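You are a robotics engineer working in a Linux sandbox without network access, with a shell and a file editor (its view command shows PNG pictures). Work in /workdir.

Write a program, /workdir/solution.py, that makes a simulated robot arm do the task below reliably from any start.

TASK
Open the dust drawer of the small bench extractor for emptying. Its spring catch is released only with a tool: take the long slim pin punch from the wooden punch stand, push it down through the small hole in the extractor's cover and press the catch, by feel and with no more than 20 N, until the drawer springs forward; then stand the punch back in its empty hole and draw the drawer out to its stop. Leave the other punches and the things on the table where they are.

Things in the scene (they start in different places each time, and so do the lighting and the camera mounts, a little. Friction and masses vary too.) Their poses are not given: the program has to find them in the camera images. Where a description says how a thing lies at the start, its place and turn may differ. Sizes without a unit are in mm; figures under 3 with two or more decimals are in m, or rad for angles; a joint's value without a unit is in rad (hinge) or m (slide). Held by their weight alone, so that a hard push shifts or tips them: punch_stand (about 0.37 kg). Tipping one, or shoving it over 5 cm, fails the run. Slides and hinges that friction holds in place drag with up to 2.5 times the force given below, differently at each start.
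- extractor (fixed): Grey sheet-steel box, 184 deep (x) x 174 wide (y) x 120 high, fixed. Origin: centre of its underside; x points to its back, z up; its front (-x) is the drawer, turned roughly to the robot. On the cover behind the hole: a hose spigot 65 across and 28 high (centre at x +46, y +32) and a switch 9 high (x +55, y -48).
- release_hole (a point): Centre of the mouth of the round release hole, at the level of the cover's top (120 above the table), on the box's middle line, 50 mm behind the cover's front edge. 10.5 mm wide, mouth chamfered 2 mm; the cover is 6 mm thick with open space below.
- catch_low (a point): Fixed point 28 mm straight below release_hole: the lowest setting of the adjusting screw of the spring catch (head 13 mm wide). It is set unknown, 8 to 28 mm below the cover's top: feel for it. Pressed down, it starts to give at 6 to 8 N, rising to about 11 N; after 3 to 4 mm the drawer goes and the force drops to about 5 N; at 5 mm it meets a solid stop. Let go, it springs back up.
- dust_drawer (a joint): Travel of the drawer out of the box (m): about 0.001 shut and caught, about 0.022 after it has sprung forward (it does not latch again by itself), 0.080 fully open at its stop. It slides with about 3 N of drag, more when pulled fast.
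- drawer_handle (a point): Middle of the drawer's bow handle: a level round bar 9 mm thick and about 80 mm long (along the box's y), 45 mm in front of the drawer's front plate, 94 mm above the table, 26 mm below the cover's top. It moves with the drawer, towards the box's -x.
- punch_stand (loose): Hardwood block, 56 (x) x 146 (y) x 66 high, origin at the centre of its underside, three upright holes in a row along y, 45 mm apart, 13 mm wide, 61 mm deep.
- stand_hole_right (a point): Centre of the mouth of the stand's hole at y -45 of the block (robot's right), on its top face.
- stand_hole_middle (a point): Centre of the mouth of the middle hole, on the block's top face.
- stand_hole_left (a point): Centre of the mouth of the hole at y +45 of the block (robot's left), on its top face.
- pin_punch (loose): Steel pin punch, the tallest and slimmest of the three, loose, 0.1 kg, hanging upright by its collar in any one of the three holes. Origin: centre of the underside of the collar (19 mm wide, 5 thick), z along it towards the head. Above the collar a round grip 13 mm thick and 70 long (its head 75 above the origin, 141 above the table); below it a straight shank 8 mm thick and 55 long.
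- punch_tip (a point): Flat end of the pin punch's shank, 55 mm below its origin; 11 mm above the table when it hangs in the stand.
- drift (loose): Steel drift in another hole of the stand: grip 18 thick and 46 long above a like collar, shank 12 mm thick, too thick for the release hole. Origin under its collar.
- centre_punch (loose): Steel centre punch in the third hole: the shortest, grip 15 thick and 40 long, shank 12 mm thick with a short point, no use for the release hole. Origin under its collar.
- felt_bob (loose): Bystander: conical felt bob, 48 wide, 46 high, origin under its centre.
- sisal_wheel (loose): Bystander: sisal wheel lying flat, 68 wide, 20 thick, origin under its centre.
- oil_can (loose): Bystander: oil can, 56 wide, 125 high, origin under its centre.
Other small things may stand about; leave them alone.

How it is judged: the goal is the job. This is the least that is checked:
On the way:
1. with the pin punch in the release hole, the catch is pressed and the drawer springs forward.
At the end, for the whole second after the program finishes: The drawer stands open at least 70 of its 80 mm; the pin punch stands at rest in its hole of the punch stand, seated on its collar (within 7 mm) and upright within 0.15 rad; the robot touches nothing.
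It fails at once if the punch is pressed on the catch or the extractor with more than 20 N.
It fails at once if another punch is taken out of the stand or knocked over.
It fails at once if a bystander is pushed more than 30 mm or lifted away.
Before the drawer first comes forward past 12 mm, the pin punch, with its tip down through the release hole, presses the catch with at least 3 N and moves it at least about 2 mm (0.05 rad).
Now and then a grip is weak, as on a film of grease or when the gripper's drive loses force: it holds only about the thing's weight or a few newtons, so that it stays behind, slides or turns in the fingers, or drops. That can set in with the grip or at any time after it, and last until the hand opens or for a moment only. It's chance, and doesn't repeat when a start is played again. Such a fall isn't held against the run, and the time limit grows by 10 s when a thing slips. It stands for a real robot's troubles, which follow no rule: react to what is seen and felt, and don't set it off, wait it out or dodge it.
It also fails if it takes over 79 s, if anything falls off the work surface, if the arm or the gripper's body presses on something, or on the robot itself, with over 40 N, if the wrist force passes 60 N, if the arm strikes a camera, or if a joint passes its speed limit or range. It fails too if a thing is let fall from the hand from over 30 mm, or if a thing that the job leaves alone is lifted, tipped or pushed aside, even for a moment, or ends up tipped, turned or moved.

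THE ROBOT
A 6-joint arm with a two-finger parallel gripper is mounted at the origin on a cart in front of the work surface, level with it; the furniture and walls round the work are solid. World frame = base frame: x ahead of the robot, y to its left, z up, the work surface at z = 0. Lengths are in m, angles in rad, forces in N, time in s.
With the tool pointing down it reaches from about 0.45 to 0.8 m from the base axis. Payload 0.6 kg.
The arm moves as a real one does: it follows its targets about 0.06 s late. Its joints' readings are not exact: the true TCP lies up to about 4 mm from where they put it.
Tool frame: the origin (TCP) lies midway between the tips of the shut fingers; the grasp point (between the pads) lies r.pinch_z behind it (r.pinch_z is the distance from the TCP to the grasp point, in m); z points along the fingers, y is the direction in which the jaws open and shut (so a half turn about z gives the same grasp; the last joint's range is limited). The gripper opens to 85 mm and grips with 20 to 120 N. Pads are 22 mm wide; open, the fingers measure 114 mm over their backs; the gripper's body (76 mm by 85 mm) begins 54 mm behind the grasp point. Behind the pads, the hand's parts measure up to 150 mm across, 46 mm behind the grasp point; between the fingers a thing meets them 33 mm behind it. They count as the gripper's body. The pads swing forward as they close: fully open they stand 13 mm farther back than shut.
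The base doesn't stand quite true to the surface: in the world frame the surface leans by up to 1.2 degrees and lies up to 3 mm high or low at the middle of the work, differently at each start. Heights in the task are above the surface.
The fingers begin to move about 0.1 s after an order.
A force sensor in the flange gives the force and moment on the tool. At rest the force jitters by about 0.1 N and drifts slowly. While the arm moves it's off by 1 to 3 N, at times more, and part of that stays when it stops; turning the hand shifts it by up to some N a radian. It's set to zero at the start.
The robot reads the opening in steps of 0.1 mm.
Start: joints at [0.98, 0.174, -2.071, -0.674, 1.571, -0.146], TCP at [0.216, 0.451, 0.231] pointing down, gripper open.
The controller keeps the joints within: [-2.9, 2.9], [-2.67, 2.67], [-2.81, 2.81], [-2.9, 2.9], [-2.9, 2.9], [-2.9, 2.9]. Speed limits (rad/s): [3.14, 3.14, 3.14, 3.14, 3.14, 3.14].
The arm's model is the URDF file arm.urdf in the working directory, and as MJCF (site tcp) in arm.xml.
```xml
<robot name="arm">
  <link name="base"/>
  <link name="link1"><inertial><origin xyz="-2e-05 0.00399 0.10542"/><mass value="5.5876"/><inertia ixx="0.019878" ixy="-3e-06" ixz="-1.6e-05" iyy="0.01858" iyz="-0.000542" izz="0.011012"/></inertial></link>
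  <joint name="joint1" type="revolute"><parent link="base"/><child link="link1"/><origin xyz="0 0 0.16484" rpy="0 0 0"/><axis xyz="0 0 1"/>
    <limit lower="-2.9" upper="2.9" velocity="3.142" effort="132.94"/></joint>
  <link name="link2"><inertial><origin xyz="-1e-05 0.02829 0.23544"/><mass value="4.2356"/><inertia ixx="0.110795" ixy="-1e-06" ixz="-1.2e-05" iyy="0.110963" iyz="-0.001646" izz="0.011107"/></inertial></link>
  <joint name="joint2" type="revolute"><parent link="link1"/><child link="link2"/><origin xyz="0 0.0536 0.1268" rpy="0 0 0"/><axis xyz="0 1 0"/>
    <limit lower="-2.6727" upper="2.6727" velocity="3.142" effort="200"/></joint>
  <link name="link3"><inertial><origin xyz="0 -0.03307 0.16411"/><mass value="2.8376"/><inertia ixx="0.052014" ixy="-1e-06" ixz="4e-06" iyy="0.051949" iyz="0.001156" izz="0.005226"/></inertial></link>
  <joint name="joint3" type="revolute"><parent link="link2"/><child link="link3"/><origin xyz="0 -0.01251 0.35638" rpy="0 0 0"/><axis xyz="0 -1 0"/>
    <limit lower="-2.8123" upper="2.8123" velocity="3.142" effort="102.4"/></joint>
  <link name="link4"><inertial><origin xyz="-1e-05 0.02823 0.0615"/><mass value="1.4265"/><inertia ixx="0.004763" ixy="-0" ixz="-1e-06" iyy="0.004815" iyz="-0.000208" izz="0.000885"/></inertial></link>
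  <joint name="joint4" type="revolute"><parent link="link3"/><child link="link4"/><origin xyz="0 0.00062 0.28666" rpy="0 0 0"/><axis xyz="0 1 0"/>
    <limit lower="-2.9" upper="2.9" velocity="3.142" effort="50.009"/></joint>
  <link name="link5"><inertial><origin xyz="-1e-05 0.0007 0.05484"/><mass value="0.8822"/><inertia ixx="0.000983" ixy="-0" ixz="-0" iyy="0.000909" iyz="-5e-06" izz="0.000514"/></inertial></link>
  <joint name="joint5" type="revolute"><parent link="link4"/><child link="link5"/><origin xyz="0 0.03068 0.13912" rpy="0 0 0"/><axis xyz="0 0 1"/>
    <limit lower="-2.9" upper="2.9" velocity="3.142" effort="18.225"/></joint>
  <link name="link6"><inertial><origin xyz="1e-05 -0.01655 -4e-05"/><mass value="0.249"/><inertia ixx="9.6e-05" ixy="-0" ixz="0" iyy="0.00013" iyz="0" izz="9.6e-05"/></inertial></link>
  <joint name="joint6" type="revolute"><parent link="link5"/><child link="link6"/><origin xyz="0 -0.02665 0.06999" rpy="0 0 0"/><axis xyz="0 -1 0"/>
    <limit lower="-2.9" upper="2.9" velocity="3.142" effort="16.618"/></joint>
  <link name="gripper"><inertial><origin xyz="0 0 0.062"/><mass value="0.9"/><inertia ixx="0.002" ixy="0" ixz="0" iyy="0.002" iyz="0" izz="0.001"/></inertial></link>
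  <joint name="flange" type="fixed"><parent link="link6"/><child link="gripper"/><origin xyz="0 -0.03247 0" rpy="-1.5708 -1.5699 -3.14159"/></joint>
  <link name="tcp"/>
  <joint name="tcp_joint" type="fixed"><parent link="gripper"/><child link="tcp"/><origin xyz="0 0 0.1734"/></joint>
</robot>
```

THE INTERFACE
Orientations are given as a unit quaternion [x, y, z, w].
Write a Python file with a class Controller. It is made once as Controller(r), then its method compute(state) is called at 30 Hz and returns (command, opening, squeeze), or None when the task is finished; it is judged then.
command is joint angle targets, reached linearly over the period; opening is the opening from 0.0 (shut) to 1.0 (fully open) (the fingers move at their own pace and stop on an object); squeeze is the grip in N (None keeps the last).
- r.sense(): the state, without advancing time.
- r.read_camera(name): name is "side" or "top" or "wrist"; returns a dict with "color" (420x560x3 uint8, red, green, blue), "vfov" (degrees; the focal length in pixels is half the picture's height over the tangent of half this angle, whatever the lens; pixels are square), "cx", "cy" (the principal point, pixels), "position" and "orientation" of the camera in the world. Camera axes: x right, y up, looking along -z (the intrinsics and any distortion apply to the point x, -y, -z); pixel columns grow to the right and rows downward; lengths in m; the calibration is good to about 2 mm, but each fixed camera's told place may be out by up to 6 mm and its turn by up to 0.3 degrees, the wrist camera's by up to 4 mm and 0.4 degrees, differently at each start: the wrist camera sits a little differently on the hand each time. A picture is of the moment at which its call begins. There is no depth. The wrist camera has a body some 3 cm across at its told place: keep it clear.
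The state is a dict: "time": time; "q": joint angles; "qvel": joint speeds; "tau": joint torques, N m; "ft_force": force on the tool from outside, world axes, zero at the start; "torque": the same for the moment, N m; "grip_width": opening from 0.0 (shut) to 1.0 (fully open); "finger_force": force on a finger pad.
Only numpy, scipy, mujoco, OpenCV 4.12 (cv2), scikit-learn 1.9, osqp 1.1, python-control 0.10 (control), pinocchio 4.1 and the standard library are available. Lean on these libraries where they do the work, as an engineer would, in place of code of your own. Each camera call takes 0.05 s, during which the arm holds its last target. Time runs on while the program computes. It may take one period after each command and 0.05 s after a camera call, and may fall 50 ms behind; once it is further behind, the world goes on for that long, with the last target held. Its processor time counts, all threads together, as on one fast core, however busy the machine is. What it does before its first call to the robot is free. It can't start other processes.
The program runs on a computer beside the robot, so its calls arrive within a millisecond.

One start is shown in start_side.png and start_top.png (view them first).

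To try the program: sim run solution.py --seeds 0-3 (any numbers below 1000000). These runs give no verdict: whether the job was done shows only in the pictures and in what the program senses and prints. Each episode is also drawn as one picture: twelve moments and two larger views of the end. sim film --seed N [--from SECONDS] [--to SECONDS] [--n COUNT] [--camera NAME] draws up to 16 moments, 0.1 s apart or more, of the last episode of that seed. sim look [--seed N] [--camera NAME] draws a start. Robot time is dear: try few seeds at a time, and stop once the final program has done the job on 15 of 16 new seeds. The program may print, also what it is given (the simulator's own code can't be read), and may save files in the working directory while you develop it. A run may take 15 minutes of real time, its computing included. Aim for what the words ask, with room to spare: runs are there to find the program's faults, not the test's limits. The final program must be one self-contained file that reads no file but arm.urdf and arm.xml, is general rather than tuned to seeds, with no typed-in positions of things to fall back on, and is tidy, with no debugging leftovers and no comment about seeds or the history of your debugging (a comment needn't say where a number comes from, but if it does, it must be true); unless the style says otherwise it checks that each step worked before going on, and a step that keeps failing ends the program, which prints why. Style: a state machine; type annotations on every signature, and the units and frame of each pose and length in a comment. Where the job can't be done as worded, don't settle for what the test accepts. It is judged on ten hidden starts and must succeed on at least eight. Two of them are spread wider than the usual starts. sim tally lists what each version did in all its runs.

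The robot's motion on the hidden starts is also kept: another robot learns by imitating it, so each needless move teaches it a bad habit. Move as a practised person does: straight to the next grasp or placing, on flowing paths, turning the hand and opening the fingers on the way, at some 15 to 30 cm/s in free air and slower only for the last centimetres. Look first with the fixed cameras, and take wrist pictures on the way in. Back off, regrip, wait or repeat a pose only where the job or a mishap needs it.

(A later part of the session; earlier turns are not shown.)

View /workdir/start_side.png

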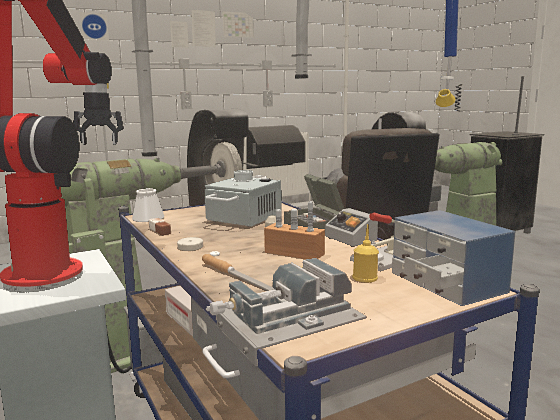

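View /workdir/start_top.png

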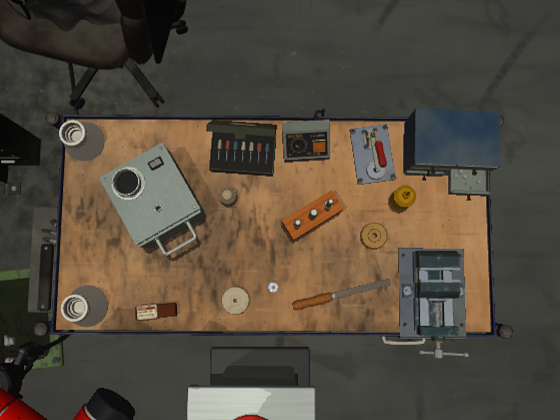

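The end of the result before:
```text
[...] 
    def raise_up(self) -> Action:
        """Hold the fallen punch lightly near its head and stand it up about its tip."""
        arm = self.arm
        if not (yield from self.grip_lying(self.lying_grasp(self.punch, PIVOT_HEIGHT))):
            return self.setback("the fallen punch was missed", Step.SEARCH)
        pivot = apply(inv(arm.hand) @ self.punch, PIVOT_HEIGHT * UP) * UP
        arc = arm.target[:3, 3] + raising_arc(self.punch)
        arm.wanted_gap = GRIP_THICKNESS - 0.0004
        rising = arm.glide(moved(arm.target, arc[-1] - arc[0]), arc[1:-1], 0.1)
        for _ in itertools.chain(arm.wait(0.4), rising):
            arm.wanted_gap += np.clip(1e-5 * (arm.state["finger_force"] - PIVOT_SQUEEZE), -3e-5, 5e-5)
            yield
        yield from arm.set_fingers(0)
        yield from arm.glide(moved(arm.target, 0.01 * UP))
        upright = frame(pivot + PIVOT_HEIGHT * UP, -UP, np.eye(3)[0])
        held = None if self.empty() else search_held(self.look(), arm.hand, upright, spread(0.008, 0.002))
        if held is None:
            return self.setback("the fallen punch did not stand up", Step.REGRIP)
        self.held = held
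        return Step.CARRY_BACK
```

```bash
cd /workdir && sed -n 325,446p src/a_vision.py; cat dev/an.py dev/wrap_tail.py
```

```text
            return prior, 0.0
        shift = (0, 0)
        for step in range(3):
            in_camera = inv(view.pose) @ pose
            local = apply(in_camera, points)
            rays = local[:, :2] / local[:, 2:]
            miss = ((found - rays * view.focal - view.centre) * normals).sum(axis=1)
            slope = np.c_[normals, -(normals * rays).sum(axis=1)] * view.focal / local[:, 2:]
            slope = slope @ in_camera[:3, :3]
            jacobian = np.c_[slope, np.cross(points, slope)]
            trust = weights / (1 + (3 * miss / reach) ** 2) ** 2 if step else weights
            drift = inv(prior) @ pose
            change = np.linalg.solve(
                jacobian.T @ (jacobian * trust[:, None]) + np.diag(stiffness),
                jacobian.T @ (trust * miss) - stiffness * np.r_[drift[:3, 3], turn_of(drift)])
            pose = pose @ make_pose(change[:3], change[3:])
            support = float(np.mean(weights * (abs(miss) < 1)))
    return pose, support


# ------------------------------------------------------------------------- finding the things

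FIXED = 1e-5  # a prior's spread (m or rad) for what a fit may not change


@dataclass
class Plan:
    """A level grid on which a picture is redrawn as if seen from straight above."""

    centre: Array  # m, world
    reach: tuple[float, float]  # m from the centre along the world's x and y
    cell: float  # m

    @cached_property
    def points(self) -> Array:
        """Middles (m, world) of the cells."""
        grid = np.meshgrid(*(spread(reach, self.cell) for reach in self.reach), 0.0, indexing="ij")
        return self.centre + np.stack(grid, axis=-1)[:, :, 0]

    def draw(self, view: View, channel: Array, height: float = 0.0) -> Array:
        """The channel on the grid, for things at a height (m) above it."""
        return sample(channel, view.project(self.points + height * UP))

    def search(self, drawings: Sequence[Array], kernels: Callable[[Array, Array], list[Array]],
               size: float) -> Array:
        """Pose (world; yaw within a quarter turn of zero) at which the drawings respond most to
        kernels, which are given over x and y (m, model frame) out to `size` (m)."""
        half = round(size / self.cell)
        dx, dy = self.cell * np.mgrid[-half:half + 1, -half:half + 1]
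        best_score, best_pose = -math.inf, np.eye(4)
        for yaw in np.radians(np.arange(-90, 90, 5)):
            cos, sin = math.cos(yaw), math.sin(yaw)
            score = sum(cv2.matchTemplate(drawing, kernel, cv2.TM_CCORR) for drawing, kernel
                        in zip(drawings, kernels(cos * dx + sin * dy, cos * dy - sin * dx)))
            row, column = np.unravel_index(score.argmax(), score.shape)
            if score[row, column] > best_score:
                best_score = score[row, column]
                best_pose = make_pose(self.points[row + half, column + half], yaw * UP)
        return best_pose


BENCH_PLAN = Plan(np.array([0.575, 0, 0]), (0.375, 0.6), 0.004)  # all the arm's reach ahead


def off_bench(top: View, channel: Array, height: float) -> Array:
    """A channel on the BENCH_PLAN at a height (m), less its usual value on the bare bench."""
    drawing = BENCH_PLAN.draw(top, cv2.GaussianBlur(channel, (0, 0), 0.7), height)
    return drawing - np.median(drawing[40:-55, 75:-75])


def contrast_kernel(high: Array, low: Array) -> Array:
    return (high / high.sum() - low / low.sum()).astype(np.float32)


def stand_kernels(x: Array, y: Array) -> list[Array]:
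    outside = np.maximum(abs(x) - 0.028, abs(y) - 0.073)
    to_hole = np.hypot(x, np.minimum(abs(y), abs(abs(y) - 0.045)))
    wood = (outside < 0) & (to_hole > 0.013)
    return [contrast_kernel(wood, (outside > 0) & (outside < 0.014))
            + 0.3 * contrast_kernel(wood, to_hole < 0.008)]


def box_kernels(x: Array, y: Array) -> list[Array]:
    outside = np.maximum(abs(x) - 0.092, abs(y) - 0.087)
    to_spigot = np.hypot(x - 0.046, y - 0.032)
    return [contrast_kernel((outside > 0) & (outside < 0.014), (outside < 0) & (outside > -0.014)),
            0.1 * contrast_kernel((to_spigot > 0.036) & (to_spigot < 0.05), to_spigot < 0.02)]


def groove_kernels(x: Array, y: Array) -> list[Array]:
    grip = (abs(x) < len(GROOVES) * GROOVE_PITCH / 2) & (abs(y) < 0.005)
    wave = np.cos(2 * np.pi * x / GROOVE_PITCH) * grip
    return [contrast_kernel(np.maximum(-wave, 0), np.maximum(wave, 0))]


def stand_cue(view: View, spacing: float = 4.0) -> Cue:
    return Cue(-view.grey, 0.2, lambda pose: outline(view, pose, [STAND], ANY_PUNCH, spacing))


def box_cue(view: View, spacing: float = 6.0) -> Cue:
    return Cue(view.grey, 0.25, lambda pose: outline(view, pose, [BOX], [DRAWER_SWEEP, SPIGOT], spacing))


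def survey_bench(top: View) -> Optional[tuple[Array, Array]]:
    """Poses (world) of the stand and the extractor, from the top camera."""
    wood = np.clip(off_bench(top, top.red, STAND_HEIGHT), 0, 0.3)
    metal = np.clip(off_bench(top, top.red, COVER_HEIGHT), -0.3, 0.3)
    stand = BENCH_PLAN.search([wood], stand_kernels, 0.096)
    box = BENCH_PLAN.search([metal, off_bench(top, top.light, SPIGOT[:, 2].max())], box_kernels, 0.152)
    level = (0.005, 0.005, FIXED, FIXED, FIXED, 0.1)
    stand, stand_support = fit_pose(top, [stand_cue(top, spacing=2)], stand, level, reaches=(3, 2, 2))
    box, box_support = fit_pose(top, [box_cue(top, 2)], box, level, reaches=(3, 2, 2))
    return (stand, box) if min(stand_support, box_support) > 0.3 else None


def tallest_hole(side: View, stand: Array) -> int:
    """The hole above which the side camera shows the head of the tall pin punch best."""
    cues = [stand_cue(side, spacing=2)]
    stand, _ = fit_pose(side, cues, stand, (0.005, 0.005, 0.005, FIXED, FIXED, 0.02),
                        best_shift(side, cues, stand, 8, 2), (3, 2, 2))
    scores = []
    for hole in STAND_HOLES:
from lg import *
from solution import *
arm=Arm()
def vw(p):
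    v=View.of(p);h=arm.forward(p['st']['q']);v.pose=h@p['mem']['mount'];v.hidden=[apply(h,s) for s in hand_solids(p['st']['grip_width']*.085)];return v,h
if __name__=='__main__':
 for n in sys.argv[1:]:
  S,P=load(n)
  for p in P[3:]:
    v,h=vw(p)
    if p['tag'] in('fetch','gripped','lifted','stow','released'):
        s=locate_stand(v,p['mem']['stand']);print(p['tag'],s is not None and (apply(s,STAND_HOLES[1])*1000,turn_of(s)),p['st']['qvel'])
    if p['tag'] in('box','mouth','pressed','out'):
        s=locate_box(v,p['mem']['box']);print(p['tag'],s is not None and (apply(s,RELEASE_HOLE)*1000,turn_of(s)),p['st']['qvel'])

# ---- dev logging
import pickle as _p, glob as _g, sys as _s, time as _t, traceback as _tb
_Base=Controller
class _R:
    def __init__(s,r,log): s.r=r;s.log=log;s.pinch_z=r.pinch_z
    def sense(s): return s.r.sense()
    def read_camera(s,n):
        st=s.r.sense();c=s.r.read_camera(n);f=_s._getframe(1)
        if f.f_code.co_name=='look': tag=f.f_locals.get('tag') or f.f_back.f_code.co_name
        else: tag=f.f_code.co_name
        o=s.owner
        s.log['pics'].append(dict(c,st=st,name=n,tag=tag,mem={k:v.copy() if isinstance(v,np.ndarray) else v for k,v in vars(o).items() if isinstance(v,(np.ndarray,int,float))}));s.log['dirty']=1;return c
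class Controller(_Base):
    def __init__(s,r):
        s.log=dict(pics=[],st=[]);rr=_R(r,s.log);rr.owner=s;super().__init__(rr)
        s.fn=f"data/run_{len(_g.glob('data/run_*')):03d}.pkl";print(s.fn);s.fh=open(s.fn,'wb');s.n=0;s.last=None
    def compute(s,st):
        t=_t.process_time();s.hook(st)
        try: out=super().compute(st)
        except Exception: print(_tb.format_exc()[-900:]);out=None
        step=getattr(s,'step',None)
        if step!=s.last: print(f"[{st['time']:.1f}] {step.name}",end=' ');s.last=step
        _p.dump(('st',dict(st,target=s.arm.target.copy(),hand=s.arm.hand.copy(),cpu=_t.process_time()-t,step=getattr(step,'name',''),tare=s.arm.tare.copy())),s.fh)
        for c in s.log['pics']: _p.dump(('pic',c),s.fh)
        s.log['pics']=[];s.fh.flush()
        return s.post(st,out)
    def hook(s,st): pass
    def post(s,st,out): return out
```

```bash
cd /workdir && cat > dev/id.py <<'E'
from an import *
import glob,time
N=len(glob.glob('data/run_*'))
for n in range(2,N):
  try:
    S,P=load(n);mount=calibrate_mount(View.of(P[2]),arm.forward(P[2]['st']['q']))
    for p in P[3:]: p['mem']['mount']=mount
    st,b=survey_bench(View.of(P[0]));g=tallest_hole(View.of(P[1]),st);v,h=vw(P[3]);s,k=locate_stand(v,st)
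    sc={o:edge_score(v,Cue(v.grey,.4,lambda p:outline(v,p,punches_in(o))),s,1.5) for o in itertools.permutations(range(3))}
    e=np.array([max(x for o,x in sc.items() if o.index(0)==j) for j in range(3)])
    O=[variations(s@make_pose(hh),0,x=spread(.0025,.0005),y=spread(.0025,.0005)) for hh in STAND_HOLES]
    ol=np.array([outline_scores(v,o).max() for o in O]);gr=np.array([groove_scores(v,o).max() for o in O])
    c=np.array([(outline_scores(v,o)+.3*groove_scores(v,o)).max() for o in O])
    m=lambda a:round(a[k]-np.delete(a,k).max(),2)
    print(n,g,k,e.round(2),ol.round(2),gr.round(2),'|',m(e),m(ol),m(gr),m(c),m(e+c))
  except Exception as x: print(n,repr(x))
E
PYTHONPATH=dev:. python dev/id.py
```

```text
Traceback (most recent call last):
  File "/workdir/dev/id.py", line 1, in <module>
    from an import *
  File "/workdir/dev/an.py", line 1, in <module>
    from lg import *
  File "/workdir/dev/lg.py", line 1, in <module>
    import pickle,sys,cv2,numpy as np
ModuleNotFoundError: No module named 'cv2'
```

```bash
cd /workdir && python dev/id.py
```

```text
2 1 1 [0.68 1.   0.83] [0.64 1.   0.89] [0.13 0.13 0.01] | 0.17 0.11 -0.0 0.15 0.33
3 2 2 [0.75 0.9  1.  ] [0.55 0.92 0.93] [0.22 0.09 0.08] | 0.1 0.02 -0.14 0.01 0.11
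4 0 0 [0.97 0.86 0.89] [1.   0.71 0.98] [0.09 0.01 0.  ] | 0.07 0.02 0.08 0.04 0.11
5 0 0 [1.   0.79 0.88] [1.   0.93 0.88] [0.12 0.01 0.01] | 0.12 0.07 0.1 0.1 0.27
6 2 2 [0.78 0.89 1.  ] [0.74 0.83 1.  ] [0.24 0.13 0.08] | 0.11 0.17 -0.16 0.16 0.27
7 1 1 [0.78 1.   0.76] [0.51 1.   0.85] [0.1  0.09 0.02] | 0.22 0.15 -0.01 0.17 0.41
8 1 1 [0.66 1.   0.82] [0.52 1.   0.73] [0.19 0.12 0.02] | 0.18 0.27 -0.07 0.28 0.47
9 2 0 [0.98 0.8  0.86] [0.98 0.79 0.71] [0.48 0.09 0.02] | 0.12 0.19 0.39 0.31 0.49
10 2 2 [0.87 0.78 1.  ] [0.66 0.74 0.97] [0.22 0.15 0.12] | 0.13 0.24 -0.1 0.24 0.45
11 1 1 [0.79 1.   0.76] [0.51 1.   0.73] [0.1  0.09 0.02] | 0.21 0.27 -0.01 0.29 0.53
12 1 1 [0.68 0.99 0.81] [0.58 1.   0.7 ] [0.18 0.11 0.02] | 0.18 0.3 -0.07 0.33 0.5
13 0 0 [0.99 0.8  0.95] [1.   0.67 0.86] [0.11 0.02 0.  ] | 0.04 0.14 0.09 0.16 0.2
14 2 2 [0.85 0.75 1.  ] [0.73 0.69 1.  ] [0.21 0.1  0.12] | 0.15 0.27 -0.1 0.27 0.42
15 0 0 [0.98 0.81 0.96] [0.99 0.81 0.98] [0.05 0.01 0.01] | 0.02 0.01 0.04 0.01 0.02
16 2 2 [0.69 0.86 0.96] [0.47 0.85 0.98] [0.18 0.07 0.09] | 0.1 0.13 -0.08 0.15 0.25
17 2 0 [1.   0.77 0.9 ] [0.93 0.84 0.77] [0.75 0.18 0.04] | 0.1 0.09 0.58 0.2 0.4
18 1 1 [0.68 1.   0.82] [0.42 0.97 0.73] [0.19 0.16 0.02] | 0.18 0.24 -0.03 0.27 0.46
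19 1 1 [0.7  0.99 0.8 ] [0.56 1.   0.61] [0.07 0.08 0.01] | 0.19 0.39 0.0 0.39 0.58
20 0 0 [1.   0.84 0.86] [1.   0.79 0.77] [0.05 0.01 0.02] | 0.14 0.21 0.04 0.22 0.38
21 2 2 [0.86 0.78 1.  ] [0.85 0.81 1.  ] [0.24 0.13 0.09] | 0.14 0.15 -0.15 0.15 0.29
22 0 0 [1.   0.86 0.91] [1.   0.74 1.  ] [0.06 0.02 0.01] | 0.09 0.0 0.03 0.01 0.1
23 2 2 [0.83 0.75 1.  ] [0.66 0.83 1.  ] [0.24 0.17 0.09] | 0.17 0.17 -0.15 0.14 0.4
24 2 2 [0.91 0.83 1.  ] [0.71 0.83 1.  ] [0.22 0.17 0.14] | 0.09 0.17 -0.08 0.17 0.34
25 0 0 [1.   0.86 0.91] [1.   0.74 1.  ] [0.05 0.02 0.01] | 0.09 0.0 0.03 0.01 0.1
26 2 2 [0.91 0.84 1.  ] [0.71 0.84 1.  ] [0.23 0.17 0.14] | 0.09 0.16 -0.1 0.18 0.34
27 2 1 [0.73 1.   0.81] [0.45 0.99 0.77] [0.08 0.41 0.04] | 0.19 0.22 0.33 0.31 0.5
28 0 0 [1.   0.8  0.95] [1.   0.78 0.94] [0.09 0.01 0.02] | 0.05 0.06 0.07 0.08 0.13
29 2 2 [0.84 0.82 1.  ] [0.69 0.86 1.  ] [0.24 0.16 0.11] | 0.16 0.14 -0.13 0.13 0.31
30 2 2 [0.91 0.84 1.  ] [0.72 0.84 1.  ] [0.22 0.17 0.13] | 0.09 0.16 -0.1 0.19 0.35
31 0 0 [1.   0.8  0.95] [1.   0.78 0.95] [0.09 0.02 0.01] | 0.05 0.05 0.08 0.07 0.13
32 2 2 [0.84 0.82 1.  ] [0.69 0.86 1.  ] [0.24 0.16 0.11] | 0.16 0.14 -0.13 0.13 0.31
33 1 1 [0.81 1.   0.76] [0.73 1.   0.89] [0.15 0.17 0.01] | 0.19 0.11 0.02 0.16 0.4
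34 2 2 [0.84 0.82 1.  ] [0.69 0.86 1.  ] [0.24 0.16 0.11] | 0.16 0.14 -0.13 0.13 0.31
35 2 2 [0.79 0.89 0.99] [0.74 0.84 1.  ] [0.25 0.12 0.06] | 0.1 0.16 -0.18 0.13 0.24
36 0 0 [1.   0.81 0.89] [1.   0.82 0.9 ] [0.07 0.01 0.01] | 0.11 0.1 0.06 0.12 0.23
37 0 0 [1.   0.79 0.89] [1.   0.97 0.8 ] [0.09 0.01 0.01] | 0.11 0.03 0.08 0.05 0.27
38 2 2 [0.76 0.91 1.  ] [0.56 0.96 1.  ] [0.2  0.08 0.1 ] | 0.09 0.04 -0.11 0.06 0.15
39 0 0 [1.   0.79 0.88] [1.   0.93 0.87] [0.11 0.01 0.01] | 0.12 0.07 0.09 0.1 0.28
40 2 2 [0.76 0.91 1.  ] [0.57 0.94 1.  ] [0.21 0.08 0.11] | 0.09 0.06 -0.09 0.08 0.17
```

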